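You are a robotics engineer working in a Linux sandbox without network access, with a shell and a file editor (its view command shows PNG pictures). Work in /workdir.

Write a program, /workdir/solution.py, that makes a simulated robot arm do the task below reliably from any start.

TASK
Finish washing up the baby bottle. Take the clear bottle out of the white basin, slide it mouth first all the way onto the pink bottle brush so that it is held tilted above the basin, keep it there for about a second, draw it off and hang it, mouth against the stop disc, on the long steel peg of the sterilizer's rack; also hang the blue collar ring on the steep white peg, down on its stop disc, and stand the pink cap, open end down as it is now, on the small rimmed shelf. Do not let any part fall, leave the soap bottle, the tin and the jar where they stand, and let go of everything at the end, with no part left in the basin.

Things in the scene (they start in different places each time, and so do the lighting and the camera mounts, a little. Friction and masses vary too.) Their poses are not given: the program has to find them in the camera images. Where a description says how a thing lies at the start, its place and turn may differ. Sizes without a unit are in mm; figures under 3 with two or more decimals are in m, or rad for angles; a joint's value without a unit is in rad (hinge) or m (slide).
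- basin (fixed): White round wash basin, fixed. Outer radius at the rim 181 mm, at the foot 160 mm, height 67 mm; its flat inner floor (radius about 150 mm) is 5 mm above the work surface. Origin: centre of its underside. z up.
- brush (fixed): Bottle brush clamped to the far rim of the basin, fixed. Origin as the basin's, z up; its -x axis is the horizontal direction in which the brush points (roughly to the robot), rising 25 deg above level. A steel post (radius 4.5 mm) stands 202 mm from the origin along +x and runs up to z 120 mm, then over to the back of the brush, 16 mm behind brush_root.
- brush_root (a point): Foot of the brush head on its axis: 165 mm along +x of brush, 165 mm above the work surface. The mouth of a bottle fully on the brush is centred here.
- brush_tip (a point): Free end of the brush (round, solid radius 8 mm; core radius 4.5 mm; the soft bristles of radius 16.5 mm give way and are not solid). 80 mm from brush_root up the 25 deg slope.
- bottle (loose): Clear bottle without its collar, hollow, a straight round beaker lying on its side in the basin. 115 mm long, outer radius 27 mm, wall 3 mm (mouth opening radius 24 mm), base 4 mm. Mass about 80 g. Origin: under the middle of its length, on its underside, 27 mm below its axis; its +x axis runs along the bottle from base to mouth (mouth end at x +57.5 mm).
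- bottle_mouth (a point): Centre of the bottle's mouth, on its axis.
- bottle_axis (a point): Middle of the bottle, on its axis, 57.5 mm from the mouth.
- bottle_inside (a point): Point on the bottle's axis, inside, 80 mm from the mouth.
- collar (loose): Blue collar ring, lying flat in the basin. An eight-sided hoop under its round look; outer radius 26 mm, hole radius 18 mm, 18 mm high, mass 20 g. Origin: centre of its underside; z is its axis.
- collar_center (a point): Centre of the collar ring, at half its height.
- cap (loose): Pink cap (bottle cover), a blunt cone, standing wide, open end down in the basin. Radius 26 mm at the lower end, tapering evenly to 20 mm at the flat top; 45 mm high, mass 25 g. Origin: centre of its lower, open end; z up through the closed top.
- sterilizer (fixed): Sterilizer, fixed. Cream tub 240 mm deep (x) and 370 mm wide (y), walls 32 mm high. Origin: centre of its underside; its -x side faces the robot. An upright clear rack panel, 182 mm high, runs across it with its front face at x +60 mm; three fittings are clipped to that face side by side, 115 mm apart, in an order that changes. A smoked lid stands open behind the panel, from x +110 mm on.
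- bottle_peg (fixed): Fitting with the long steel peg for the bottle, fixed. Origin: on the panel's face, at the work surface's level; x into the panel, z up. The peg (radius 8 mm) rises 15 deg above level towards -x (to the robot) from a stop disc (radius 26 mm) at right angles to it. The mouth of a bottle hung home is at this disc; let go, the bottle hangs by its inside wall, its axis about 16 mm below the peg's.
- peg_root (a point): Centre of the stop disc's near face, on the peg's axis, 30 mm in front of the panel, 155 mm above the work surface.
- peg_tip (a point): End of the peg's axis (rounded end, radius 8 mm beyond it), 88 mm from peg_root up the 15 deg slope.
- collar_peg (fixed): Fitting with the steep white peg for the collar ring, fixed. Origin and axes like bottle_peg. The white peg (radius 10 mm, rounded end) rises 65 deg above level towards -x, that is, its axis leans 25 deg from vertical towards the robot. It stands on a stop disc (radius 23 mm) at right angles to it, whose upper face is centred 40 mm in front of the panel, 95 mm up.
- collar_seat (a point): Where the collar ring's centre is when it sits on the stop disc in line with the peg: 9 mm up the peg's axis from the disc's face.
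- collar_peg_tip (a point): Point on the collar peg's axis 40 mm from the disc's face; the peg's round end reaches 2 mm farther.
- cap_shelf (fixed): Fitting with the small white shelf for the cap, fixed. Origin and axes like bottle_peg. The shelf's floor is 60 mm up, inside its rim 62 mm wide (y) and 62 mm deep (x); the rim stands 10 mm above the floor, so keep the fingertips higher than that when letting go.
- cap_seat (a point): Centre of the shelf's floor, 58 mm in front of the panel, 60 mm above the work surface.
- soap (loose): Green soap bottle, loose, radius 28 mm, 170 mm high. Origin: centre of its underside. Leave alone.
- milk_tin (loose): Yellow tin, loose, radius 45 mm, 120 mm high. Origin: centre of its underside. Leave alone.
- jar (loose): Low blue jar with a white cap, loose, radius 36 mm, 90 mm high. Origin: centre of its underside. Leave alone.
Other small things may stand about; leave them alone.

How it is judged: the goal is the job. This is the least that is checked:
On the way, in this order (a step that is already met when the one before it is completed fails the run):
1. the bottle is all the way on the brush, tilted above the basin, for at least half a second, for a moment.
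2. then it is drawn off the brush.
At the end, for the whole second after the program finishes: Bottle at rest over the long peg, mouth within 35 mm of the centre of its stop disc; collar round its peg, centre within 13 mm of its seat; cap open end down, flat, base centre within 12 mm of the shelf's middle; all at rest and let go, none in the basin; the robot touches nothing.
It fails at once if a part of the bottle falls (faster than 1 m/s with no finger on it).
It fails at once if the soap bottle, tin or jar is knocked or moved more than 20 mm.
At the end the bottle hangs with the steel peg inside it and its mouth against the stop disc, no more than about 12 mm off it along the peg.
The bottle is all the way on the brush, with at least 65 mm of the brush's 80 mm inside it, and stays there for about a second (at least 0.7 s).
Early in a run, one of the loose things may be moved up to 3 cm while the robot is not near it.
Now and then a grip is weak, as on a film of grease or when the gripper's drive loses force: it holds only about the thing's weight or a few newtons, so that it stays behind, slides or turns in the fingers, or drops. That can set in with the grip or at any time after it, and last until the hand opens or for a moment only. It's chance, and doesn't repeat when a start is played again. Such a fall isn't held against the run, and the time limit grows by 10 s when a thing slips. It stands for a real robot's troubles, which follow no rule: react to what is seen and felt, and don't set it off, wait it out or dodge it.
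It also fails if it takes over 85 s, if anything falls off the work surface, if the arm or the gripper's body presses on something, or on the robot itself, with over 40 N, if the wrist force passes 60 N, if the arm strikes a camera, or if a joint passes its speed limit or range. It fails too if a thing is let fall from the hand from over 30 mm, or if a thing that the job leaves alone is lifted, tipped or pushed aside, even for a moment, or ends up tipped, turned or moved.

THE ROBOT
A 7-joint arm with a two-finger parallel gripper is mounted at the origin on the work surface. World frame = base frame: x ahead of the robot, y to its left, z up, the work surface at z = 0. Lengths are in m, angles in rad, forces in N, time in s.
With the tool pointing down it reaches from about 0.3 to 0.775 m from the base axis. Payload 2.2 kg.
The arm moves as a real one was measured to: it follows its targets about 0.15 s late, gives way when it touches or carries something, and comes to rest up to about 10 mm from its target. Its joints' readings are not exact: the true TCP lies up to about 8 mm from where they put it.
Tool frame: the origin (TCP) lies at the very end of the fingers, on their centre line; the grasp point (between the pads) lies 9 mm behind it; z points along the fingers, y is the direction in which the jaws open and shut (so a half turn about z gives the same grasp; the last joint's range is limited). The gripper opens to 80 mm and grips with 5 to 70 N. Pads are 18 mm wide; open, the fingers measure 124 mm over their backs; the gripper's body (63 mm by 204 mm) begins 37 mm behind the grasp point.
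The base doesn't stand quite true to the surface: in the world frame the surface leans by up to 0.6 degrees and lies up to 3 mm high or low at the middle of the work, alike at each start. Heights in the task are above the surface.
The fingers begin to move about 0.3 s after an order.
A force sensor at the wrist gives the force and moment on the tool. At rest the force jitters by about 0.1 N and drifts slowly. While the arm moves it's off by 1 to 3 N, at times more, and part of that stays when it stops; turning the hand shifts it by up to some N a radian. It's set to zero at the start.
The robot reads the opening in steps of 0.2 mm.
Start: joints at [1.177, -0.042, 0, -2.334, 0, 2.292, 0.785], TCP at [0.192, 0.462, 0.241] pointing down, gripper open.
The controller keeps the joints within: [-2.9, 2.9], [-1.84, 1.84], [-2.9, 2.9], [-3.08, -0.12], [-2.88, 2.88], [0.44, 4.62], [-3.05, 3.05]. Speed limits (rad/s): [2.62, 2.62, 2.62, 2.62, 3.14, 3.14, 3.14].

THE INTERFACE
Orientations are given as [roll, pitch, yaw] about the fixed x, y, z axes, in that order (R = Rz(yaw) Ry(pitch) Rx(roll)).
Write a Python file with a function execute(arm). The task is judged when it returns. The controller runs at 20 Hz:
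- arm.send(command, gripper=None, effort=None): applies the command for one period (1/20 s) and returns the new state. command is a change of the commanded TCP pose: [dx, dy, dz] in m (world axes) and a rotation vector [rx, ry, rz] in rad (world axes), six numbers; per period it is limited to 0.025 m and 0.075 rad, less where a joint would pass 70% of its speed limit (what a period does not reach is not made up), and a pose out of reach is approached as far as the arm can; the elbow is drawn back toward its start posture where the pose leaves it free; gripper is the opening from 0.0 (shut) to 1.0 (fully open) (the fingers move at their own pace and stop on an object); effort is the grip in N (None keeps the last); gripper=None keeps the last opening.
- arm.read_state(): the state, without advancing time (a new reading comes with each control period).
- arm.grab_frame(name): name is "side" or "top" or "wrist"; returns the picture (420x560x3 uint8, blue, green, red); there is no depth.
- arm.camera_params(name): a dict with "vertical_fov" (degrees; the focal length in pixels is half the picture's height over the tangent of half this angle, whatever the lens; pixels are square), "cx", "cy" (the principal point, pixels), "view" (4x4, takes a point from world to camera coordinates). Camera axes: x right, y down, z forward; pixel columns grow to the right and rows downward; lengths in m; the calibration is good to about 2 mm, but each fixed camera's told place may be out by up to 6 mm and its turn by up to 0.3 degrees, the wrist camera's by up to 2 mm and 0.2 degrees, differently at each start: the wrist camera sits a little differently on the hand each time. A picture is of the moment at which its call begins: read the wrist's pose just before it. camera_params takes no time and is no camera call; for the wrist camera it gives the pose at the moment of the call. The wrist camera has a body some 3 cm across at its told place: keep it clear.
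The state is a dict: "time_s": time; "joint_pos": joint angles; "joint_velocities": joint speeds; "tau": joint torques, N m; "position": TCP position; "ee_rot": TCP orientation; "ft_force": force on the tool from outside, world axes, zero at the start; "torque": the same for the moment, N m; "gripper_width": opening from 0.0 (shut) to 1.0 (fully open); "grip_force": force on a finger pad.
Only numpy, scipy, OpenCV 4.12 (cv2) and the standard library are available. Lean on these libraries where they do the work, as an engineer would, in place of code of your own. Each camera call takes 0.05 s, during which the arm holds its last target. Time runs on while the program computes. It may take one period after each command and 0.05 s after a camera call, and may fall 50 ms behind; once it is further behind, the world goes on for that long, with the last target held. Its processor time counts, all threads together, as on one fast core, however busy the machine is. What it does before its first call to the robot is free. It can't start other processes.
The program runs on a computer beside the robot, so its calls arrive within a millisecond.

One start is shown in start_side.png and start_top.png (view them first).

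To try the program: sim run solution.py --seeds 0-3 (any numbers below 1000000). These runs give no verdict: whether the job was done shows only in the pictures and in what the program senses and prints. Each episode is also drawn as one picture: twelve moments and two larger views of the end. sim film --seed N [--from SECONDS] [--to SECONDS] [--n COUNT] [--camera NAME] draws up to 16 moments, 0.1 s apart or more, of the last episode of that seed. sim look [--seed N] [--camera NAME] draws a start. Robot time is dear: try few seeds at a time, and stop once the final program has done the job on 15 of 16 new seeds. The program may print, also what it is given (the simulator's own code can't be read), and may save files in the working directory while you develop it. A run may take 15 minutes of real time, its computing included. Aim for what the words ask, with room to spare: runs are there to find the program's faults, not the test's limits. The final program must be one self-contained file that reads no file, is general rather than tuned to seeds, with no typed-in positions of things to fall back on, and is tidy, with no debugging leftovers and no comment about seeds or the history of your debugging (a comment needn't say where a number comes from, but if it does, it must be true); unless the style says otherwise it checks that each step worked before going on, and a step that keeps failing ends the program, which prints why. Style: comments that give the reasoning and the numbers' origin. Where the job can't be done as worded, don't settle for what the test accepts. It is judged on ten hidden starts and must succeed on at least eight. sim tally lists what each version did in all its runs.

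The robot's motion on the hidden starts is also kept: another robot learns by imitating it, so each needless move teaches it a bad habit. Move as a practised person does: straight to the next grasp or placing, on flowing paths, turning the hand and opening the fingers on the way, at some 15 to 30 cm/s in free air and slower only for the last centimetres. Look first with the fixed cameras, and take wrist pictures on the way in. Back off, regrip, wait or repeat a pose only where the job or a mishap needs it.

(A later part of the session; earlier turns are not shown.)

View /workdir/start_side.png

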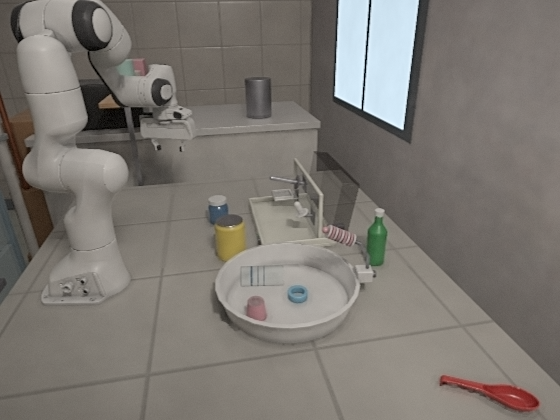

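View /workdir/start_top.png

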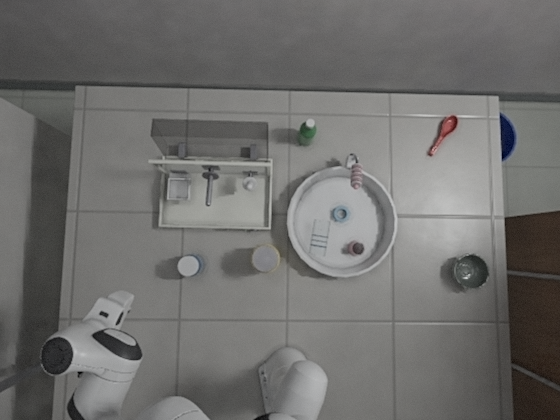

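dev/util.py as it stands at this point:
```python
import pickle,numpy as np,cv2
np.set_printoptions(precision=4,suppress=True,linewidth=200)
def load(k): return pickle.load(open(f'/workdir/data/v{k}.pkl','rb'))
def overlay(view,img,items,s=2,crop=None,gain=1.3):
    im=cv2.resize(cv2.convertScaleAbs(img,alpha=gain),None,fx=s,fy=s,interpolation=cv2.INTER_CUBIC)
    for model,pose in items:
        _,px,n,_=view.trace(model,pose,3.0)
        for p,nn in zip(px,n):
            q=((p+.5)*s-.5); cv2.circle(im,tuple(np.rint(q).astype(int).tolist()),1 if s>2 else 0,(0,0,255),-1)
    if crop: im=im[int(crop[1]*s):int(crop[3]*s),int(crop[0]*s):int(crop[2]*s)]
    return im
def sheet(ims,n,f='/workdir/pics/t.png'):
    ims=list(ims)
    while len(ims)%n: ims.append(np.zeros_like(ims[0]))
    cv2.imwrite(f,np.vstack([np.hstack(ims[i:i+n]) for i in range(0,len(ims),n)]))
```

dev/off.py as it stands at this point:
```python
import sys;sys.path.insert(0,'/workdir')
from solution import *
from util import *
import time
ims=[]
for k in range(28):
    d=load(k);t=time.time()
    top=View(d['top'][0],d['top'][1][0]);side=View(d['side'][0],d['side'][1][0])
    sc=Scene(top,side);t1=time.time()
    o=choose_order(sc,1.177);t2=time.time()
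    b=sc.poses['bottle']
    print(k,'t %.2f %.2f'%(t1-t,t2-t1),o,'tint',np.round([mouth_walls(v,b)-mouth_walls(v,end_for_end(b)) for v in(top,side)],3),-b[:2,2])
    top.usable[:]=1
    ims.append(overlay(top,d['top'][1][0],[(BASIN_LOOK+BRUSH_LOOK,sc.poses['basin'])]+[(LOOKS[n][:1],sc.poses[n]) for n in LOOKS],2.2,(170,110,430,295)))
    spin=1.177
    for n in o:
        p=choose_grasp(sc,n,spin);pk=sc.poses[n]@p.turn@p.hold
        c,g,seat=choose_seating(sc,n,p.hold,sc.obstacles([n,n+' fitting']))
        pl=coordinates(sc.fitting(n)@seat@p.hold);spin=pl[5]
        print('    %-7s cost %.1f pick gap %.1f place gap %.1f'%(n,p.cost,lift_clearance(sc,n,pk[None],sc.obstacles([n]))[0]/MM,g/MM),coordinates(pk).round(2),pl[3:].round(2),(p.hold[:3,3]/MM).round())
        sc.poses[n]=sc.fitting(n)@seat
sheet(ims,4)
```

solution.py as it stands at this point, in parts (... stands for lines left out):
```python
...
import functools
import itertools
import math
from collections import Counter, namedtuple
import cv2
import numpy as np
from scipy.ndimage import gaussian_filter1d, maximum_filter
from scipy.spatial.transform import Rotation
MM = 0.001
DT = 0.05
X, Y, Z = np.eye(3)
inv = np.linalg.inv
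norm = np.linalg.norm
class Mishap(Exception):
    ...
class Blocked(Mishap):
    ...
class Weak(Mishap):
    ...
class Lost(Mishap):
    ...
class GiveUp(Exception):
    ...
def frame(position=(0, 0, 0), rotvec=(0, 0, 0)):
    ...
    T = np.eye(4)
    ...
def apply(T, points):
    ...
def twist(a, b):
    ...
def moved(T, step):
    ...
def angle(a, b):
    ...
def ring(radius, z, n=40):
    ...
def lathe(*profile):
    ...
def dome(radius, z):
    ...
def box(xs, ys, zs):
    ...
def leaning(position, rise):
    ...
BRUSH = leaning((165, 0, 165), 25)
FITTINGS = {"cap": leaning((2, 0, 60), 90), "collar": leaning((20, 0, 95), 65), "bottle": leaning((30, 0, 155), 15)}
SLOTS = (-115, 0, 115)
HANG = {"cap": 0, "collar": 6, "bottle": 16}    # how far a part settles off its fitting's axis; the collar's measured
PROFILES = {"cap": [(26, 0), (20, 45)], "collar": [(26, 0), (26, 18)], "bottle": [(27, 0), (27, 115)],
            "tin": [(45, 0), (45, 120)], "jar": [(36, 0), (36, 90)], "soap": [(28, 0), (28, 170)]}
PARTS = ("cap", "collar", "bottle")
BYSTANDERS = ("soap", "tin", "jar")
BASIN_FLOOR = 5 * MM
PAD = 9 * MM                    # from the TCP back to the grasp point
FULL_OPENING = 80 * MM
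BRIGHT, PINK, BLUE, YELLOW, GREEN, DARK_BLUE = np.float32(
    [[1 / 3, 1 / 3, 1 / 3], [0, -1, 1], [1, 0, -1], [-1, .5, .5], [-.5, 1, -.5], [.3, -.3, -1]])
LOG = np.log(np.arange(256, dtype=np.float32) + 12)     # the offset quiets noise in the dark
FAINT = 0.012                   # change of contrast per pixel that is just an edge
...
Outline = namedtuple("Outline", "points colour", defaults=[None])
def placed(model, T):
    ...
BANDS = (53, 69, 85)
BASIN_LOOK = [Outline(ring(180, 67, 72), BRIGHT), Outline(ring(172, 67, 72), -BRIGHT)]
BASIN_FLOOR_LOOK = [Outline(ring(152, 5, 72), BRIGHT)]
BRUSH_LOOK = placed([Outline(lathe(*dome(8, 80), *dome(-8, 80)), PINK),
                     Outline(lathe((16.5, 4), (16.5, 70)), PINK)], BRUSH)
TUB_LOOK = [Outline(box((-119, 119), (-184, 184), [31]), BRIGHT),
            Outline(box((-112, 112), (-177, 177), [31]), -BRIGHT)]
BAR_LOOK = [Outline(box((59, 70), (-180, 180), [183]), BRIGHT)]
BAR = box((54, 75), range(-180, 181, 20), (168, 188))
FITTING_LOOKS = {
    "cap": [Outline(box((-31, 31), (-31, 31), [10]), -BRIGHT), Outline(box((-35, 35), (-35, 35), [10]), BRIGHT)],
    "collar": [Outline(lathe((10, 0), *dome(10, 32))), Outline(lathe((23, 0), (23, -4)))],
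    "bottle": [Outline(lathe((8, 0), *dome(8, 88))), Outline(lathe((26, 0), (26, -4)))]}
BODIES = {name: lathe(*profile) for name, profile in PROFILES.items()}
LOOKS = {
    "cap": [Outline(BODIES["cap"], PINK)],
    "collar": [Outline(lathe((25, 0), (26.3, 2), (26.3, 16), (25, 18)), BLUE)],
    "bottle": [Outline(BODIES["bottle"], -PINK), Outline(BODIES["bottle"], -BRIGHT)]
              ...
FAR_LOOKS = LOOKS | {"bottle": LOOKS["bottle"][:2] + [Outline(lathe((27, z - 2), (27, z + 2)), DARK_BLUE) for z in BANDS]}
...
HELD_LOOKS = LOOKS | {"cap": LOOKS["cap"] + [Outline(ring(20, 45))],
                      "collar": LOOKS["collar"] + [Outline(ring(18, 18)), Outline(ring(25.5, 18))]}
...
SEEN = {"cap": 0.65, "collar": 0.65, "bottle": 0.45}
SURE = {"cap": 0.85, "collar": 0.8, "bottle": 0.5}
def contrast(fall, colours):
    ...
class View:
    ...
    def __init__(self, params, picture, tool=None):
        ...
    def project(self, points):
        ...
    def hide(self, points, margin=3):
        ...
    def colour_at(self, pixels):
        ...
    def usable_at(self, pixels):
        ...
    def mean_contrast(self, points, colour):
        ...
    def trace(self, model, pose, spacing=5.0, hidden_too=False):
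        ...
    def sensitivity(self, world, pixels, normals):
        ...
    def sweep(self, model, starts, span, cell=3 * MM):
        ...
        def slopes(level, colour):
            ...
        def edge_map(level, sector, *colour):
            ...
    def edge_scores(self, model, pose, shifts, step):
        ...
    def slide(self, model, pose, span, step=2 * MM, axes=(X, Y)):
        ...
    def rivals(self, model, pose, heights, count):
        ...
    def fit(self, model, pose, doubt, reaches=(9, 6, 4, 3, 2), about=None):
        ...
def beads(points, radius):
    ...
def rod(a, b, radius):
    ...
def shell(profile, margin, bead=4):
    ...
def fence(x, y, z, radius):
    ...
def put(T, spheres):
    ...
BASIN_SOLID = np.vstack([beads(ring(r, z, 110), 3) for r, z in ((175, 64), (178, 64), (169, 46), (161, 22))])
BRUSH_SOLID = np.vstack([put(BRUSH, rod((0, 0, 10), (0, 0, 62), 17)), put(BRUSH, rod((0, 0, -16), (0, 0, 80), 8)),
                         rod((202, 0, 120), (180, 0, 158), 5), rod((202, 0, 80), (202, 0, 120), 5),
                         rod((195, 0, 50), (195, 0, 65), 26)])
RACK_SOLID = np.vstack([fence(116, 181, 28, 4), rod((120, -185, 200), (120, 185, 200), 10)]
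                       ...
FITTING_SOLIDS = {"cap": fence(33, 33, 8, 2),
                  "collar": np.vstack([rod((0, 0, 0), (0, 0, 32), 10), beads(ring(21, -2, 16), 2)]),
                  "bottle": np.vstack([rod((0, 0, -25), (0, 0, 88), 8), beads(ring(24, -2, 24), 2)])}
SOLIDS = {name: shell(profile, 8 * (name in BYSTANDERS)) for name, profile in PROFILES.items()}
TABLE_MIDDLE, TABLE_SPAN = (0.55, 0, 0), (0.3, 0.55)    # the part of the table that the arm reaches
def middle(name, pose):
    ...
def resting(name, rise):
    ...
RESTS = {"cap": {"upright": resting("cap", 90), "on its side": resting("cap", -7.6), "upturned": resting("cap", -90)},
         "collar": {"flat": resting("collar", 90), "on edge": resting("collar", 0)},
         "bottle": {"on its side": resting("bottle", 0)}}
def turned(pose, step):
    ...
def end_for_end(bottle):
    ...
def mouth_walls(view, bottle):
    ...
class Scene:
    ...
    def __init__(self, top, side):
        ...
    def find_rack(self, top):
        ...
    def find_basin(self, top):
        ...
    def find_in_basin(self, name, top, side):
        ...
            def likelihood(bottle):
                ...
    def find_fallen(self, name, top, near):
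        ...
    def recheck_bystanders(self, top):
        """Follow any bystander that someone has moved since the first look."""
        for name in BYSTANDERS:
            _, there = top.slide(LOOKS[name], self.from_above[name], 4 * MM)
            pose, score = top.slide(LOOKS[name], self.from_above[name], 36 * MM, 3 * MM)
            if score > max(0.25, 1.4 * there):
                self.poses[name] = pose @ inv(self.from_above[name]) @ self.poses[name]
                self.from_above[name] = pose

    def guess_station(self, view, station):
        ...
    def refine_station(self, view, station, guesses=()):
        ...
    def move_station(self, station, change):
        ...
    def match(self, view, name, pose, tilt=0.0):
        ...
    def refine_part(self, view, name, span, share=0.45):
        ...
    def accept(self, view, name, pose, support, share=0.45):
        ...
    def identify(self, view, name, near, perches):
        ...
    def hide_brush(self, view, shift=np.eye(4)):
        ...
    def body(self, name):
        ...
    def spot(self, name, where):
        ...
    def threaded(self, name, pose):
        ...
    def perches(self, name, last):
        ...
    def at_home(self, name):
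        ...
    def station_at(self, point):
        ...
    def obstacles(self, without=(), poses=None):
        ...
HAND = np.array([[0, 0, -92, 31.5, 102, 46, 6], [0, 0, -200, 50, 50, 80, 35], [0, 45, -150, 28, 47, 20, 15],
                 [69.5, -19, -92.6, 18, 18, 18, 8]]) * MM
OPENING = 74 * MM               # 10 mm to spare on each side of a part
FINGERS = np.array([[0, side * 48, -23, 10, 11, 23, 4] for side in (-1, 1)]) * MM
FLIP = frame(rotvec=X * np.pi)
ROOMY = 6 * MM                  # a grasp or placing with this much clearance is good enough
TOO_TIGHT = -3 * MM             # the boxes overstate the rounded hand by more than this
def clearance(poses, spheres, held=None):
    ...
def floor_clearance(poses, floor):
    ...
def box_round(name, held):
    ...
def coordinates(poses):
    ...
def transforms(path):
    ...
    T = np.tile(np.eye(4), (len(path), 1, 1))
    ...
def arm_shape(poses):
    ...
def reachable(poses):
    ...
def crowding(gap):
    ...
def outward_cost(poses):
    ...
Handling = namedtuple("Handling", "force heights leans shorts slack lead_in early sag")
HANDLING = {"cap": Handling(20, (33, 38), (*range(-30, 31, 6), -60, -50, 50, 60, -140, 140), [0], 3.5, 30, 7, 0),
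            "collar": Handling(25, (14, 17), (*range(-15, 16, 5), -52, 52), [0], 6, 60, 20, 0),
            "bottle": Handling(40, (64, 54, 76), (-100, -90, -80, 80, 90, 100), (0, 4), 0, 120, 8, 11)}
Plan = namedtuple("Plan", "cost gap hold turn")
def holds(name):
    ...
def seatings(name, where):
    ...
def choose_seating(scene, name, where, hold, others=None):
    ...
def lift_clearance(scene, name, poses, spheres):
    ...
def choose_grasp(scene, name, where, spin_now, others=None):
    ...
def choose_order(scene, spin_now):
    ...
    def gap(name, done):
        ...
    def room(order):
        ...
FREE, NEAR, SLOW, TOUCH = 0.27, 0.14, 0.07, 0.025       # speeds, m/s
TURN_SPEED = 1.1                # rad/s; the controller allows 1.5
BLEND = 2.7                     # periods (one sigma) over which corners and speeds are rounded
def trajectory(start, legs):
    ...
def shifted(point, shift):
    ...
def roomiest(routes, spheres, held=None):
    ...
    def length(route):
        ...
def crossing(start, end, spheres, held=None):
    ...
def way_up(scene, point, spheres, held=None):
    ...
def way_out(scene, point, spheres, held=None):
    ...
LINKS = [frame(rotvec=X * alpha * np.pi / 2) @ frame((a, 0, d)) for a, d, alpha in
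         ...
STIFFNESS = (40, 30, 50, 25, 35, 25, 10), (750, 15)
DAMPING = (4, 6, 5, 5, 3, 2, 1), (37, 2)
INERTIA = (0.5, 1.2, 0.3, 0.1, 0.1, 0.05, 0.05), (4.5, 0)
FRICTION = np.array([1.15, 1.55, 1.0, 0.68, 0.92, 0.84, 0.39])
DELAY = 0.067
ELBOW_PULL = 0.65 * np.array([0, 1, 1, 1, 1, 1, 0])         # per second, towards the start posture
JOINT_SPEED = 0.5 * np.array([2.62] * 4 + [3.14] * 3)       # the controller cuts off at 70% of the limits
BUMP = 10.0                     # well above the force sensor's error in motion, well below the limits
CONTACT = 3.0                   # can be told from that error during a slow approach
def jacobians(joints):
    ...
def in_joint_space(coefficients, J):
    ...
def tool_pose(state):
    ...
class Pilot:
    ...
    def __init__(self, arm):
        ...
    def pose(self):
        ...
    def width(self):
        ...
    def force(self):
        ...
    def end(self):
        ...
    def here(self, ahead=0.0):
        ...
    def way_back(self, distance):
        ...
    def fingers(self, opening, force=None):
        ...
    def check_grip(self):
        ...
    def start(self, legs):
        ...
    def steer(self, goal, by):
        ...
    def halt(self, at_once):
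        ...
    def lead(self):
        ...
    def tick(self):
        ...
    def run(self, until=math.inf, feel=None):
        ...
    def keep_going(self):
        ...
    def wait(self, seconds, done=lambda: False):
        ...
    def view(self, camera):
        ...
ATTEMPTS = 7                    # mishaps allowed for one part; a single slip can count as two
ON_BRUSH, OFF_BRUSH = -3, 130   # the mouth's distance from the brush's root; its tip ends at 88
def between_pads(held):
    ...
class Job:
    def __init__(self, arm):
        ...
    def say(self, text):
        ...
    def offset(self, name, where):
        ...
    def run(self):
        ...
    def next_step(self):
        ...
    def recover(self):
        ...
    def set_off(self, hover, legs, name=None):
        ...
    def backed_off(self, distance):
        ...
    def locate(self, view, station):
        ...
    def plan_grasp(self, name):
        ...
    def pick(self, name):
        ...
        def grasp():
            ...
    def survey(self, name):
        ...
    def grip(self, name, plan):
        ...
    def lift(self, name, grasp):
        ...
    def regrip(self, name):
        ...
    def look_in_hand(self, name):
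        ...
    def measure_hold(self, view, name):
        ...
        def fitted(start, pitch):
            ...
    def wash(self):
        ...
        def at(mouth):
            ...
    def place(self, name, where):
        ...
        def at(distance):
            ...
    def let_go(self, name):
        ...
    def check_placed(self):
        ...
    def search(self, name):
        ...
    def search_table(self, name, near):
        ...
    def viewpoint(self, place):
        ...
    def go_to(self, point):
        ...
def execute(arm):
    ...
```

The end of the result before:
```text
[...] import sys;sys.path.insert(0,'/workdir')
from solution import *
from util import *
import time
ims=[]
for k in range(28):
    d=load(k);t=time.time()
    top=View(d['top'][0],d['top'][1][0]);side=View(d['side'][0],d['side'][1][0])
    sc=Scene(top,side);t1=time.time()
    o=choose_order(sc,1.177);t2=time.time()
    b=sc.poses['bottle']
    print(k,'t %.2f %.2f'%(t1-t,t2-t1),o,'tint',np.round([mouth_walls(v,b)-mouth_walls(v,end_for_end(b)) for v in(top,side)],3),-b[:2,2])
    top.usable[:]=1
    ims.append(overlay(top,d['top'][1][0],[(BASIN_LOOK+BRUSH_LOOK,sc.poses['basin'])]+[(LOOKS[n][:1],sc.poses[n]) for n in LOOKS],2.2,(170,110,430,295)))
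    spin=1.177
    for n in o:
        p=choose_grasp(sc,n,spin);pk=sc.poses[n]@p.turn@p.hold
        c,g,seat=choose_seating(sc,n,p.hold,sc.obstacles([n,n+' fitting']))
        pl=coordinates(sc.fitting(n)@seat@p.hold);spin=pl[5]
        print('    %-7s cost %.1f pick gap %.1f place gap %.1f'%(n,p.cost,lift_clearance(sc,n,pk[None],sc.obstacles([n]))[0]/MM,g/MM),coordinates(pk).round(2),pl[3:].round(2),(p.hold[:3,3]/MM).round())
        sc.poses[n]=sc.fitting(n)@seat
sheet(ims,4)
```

```bash
cd /workdir/dev; sed -i 's/max(0.25, 1.4 \* there)/max(0.24, 1.2 * there)/' ../solution.py; cat > off.py <<'E'
import sys;sys.path.insert(0,'/workdir')
from solution import *
from util import *
import time
ims=[];rng=np.random.default_rng(0);R=[]
for k in range(28):
    d=load(k);t=time.time()
    top=View(d['top'][0],d['top'][1][0]);side=View(d['side'][0],d['side'][1][0])
    sc=Scene(top,side);t1=time.time()
    o=choose_order(sc,1.177);t2=time.time()
    b=sc.poses['bottle'];top.usable[:]=1
    ims.append(overlay(top,d['top'][1][0],[(BASIN_LOOK+BRUSH_LOOK,sc.poses['basin'])]+[(LOOKS[n][:1],sc.poses[n]) for n in LOOKS]+[(LOOKS['bottle'][2:3],b)],2.1,(150,110,430,300)))
    g=[];spin=1.177;P=dict(sc.poses)
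    for n in o:
        p=choose_grasp(sc,n,'fitting',spin);pk=sc.poses[n]@p.turn@p.hold
        c,gg,seat=choose_seating(sc,n,'fitting',p.hold);g+=[lift_clearance(sc,n,pk[None],sc.obstacles([n]))[0]/MM,gg/MM]
        spin=coordinates(sc.spot(n,'fitting')@seat@p.hold)[5];sc.poses[n]=sc.spot(n,'fitting')@seat
    print(k,'t %.2f %.2f'%(t1-t,t2-t1),o,'tint',np.round([mouth_walls(v,b)-mouth_walls(v,end_for_end(b)) for v in(top,side)],3),np.round(g,1))
    for n in BYSTANDERS:
        a=rng.uniform(0,7);sh=frame((.025*np.cos(a),.025*np.sin(a),0));sc.poses[n]=sh@P[n];sc.from_above[n]=sh@P[n]
    sc.recheck_bystanders(top);R.append([norm((sc.poses[n]-P[n])[:3,3])/MM for n in BYSTANDERS])
print(np.round(R).T)
sheet(ims[:16],4);sheet(ims[16:],4,'/workdir/pics/t2.png')
E
OPENBLAS_NUM_THREADS=1 python3 off.py
```

View /workdir/pics/t.png

View /workdir/pics/t2.png

```text
0 t 0.88 0.14 ['cap', 'collar', 'bottle'] tint [ 0.034 -0.009] [19.3 10.7  6.8  9.6 13.1 19.7]
1 t 0.78 0.52 ['cap', 'collar', 'bottle'] tint [0.026 0.024] [16.   5.3  9.2 12.  10.4 19.7]
2 t 0.75 0.40 ['cap', 'collar', 'bottle'] tint [0.035 0.041] [18.8  5.  13.2 13.9 13.1 17.4]
3 t 0.86 0.22 ['cap', 'collar', 'bottle'] tint [0.036 0.044] [16.2  6.3  8.6 10.9 11.  19.7]
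4 t 0.88 0.17 ['cap', 'collar', 'bottle'] tint [0.032 0.043] [19.2 10.7 13.2  9.6 17.6 19.7]
5 t 0.81 0.19 ['cap', 'collar', 'bottle'] tint [0.031 0.024] [18.5  6.3 10.2 29.7 15.2 44.4]
6 t 0.86 0.54 ['cap', 'collar', 'bottle'] tint [0.006 0.011] [28.3 17.   5.7 11.5  4.  17.4]
7 t 0.88 0.21 ['cap', 'collar', 'bottle'] tint [0.038 0.061] [16.5  6.3 13.2 13.9  8.3 19.7]
8 t 0.89 0.15 ['cap', 'collar', 'bottle'] tint [0.031 0.075] [13.5  6.3 12.9 13.9 11.6 19.7]
9 t 0.85 0.62 ['cap', 'collar', 'bottle'] tint [0.04  0.049] [27.1 14.2  2.9 11.9 13.5 23.4]
10 t 0.97 0.20 ['cap', 'collar', 'bottle'] tint [0.028 0.049] [18.4 13.5 10.9  9.6 12.9 44.4]
11 t 0.84 0.16 ['cap', 'collar', 'bottle'] tint [0.025 0.045] [19.6 14.1 11.  11.5 13.3 19.7]
12 t 0.74 0.19 ['cap', 'collar', 'bottle'] tint [0.035 0.073] [10.1  6.3 10.2 29.7 22.6 50. ]
13 t 0.72 0.45 ['cap', 'collar', 'bottle'] tint [0.014 0.018] [27.7 12.2  4.3 11.5  8.4 23.4]
14 t 0.72 0.15 ['cap', 'collar', 'bottle'] tint [0.041 0.065] [19.2 13.5 11.  11.5 15.1 37.3]
15 t 0.84 0.21 ['cap', 'collar', 'bottle'] tint [0.031 0.047] [16.2  6.3  9.4 10.9 22.6 37.3]
16 t 0.78 0.17 ['cap', 'collar', 'bottle'] tint [0.033 0.034] [16.3 13.3  9.4 11.6 16.  19.7]
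17 t 0.79 0.47 ['cap', 'collar', 'bottle'] tint [0.03  0.035] [16.5  5.3 10.2 29.7 13.3 19.7]
18 t 0.92 0.20 ['cap', 'collar', 'bottle'] tint [0.038 0.055] [20.7 13.5 11.  11.5 22.6 37.3]
19 t 0.77 0.14 ['cap', 'collar', 'bottle'] tint [0.042 0.078] [18.1 13.5  8.4 11.5 13.8 23.4]
20 t 0.68 0.62 ['cap', 'collar', 'bottle'] tint [0.015 0.051] [32.7  5.3  7.2 28.7  8.8 21.4]
21 t 0.85 0.12 ['cap', 'collar', 'bottle'] tint [0.033 0.052] [16.1  6.3 10.2 29.7 14.8 19.7]
22 t 0.76 0.18 ['cap', 'collar', 'bottle'] tint [0.031 0.059] [16.1 13.7 11.  11.5  7.7 23.4]
23 t 0.86 0.62 ['cap', 'collar', 'bottle'] tint [0.043 0.07 ] [19.4 14.1  3.2 11.9 13.9 23.4]
24 t 0.90 0.17 ['cap', 'collar', 'bottle'] tint [0.035 0.058] [18.2 12.2 13.2  9.6 16.8 19.7]
25 t 0.95 0.17 ['cap', 'collar', 'bottle'] tint [0.031 0.051] [12.4  8.  11.  11.5 12.3 19.7]
26 t 0.94 0.20 ['cap', 'collar', 'bottle'] tint [0.031 0.036] [16.   9.3 12.1  9.6 12.9 19.7]
27 t 0.93 0.18 ['cap', 'collar', 'bottle'] tint [0.027 0.019] [20.8 14.1  8.2  9.6  8.9 23.4]
[[ 6.  4.  4.  3.  3.  2.  3.  2.  2.  3.  6.  1.  3.  4.  1.  4.  3.  2.  3.  2.  3.  3.  1.  4.  3.  3.  2.  1.]
 [ 1.  1.  1.  6.  3.  0.  8.  4.  2.  4.  3.  4.  7.  2.  3.  7.  2.  1.  3.  2.  2.  4.  2.  3.  4.  6.  1.  4.]
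 [ 7.  5.  3.  7.  5.  5.  9.  8.  2.  6.  4.  3. 25.  3.  2.  5.  7.  2.  1. 25.  1.  7.  2.  6.  3.  3.  3.  3.]]
```

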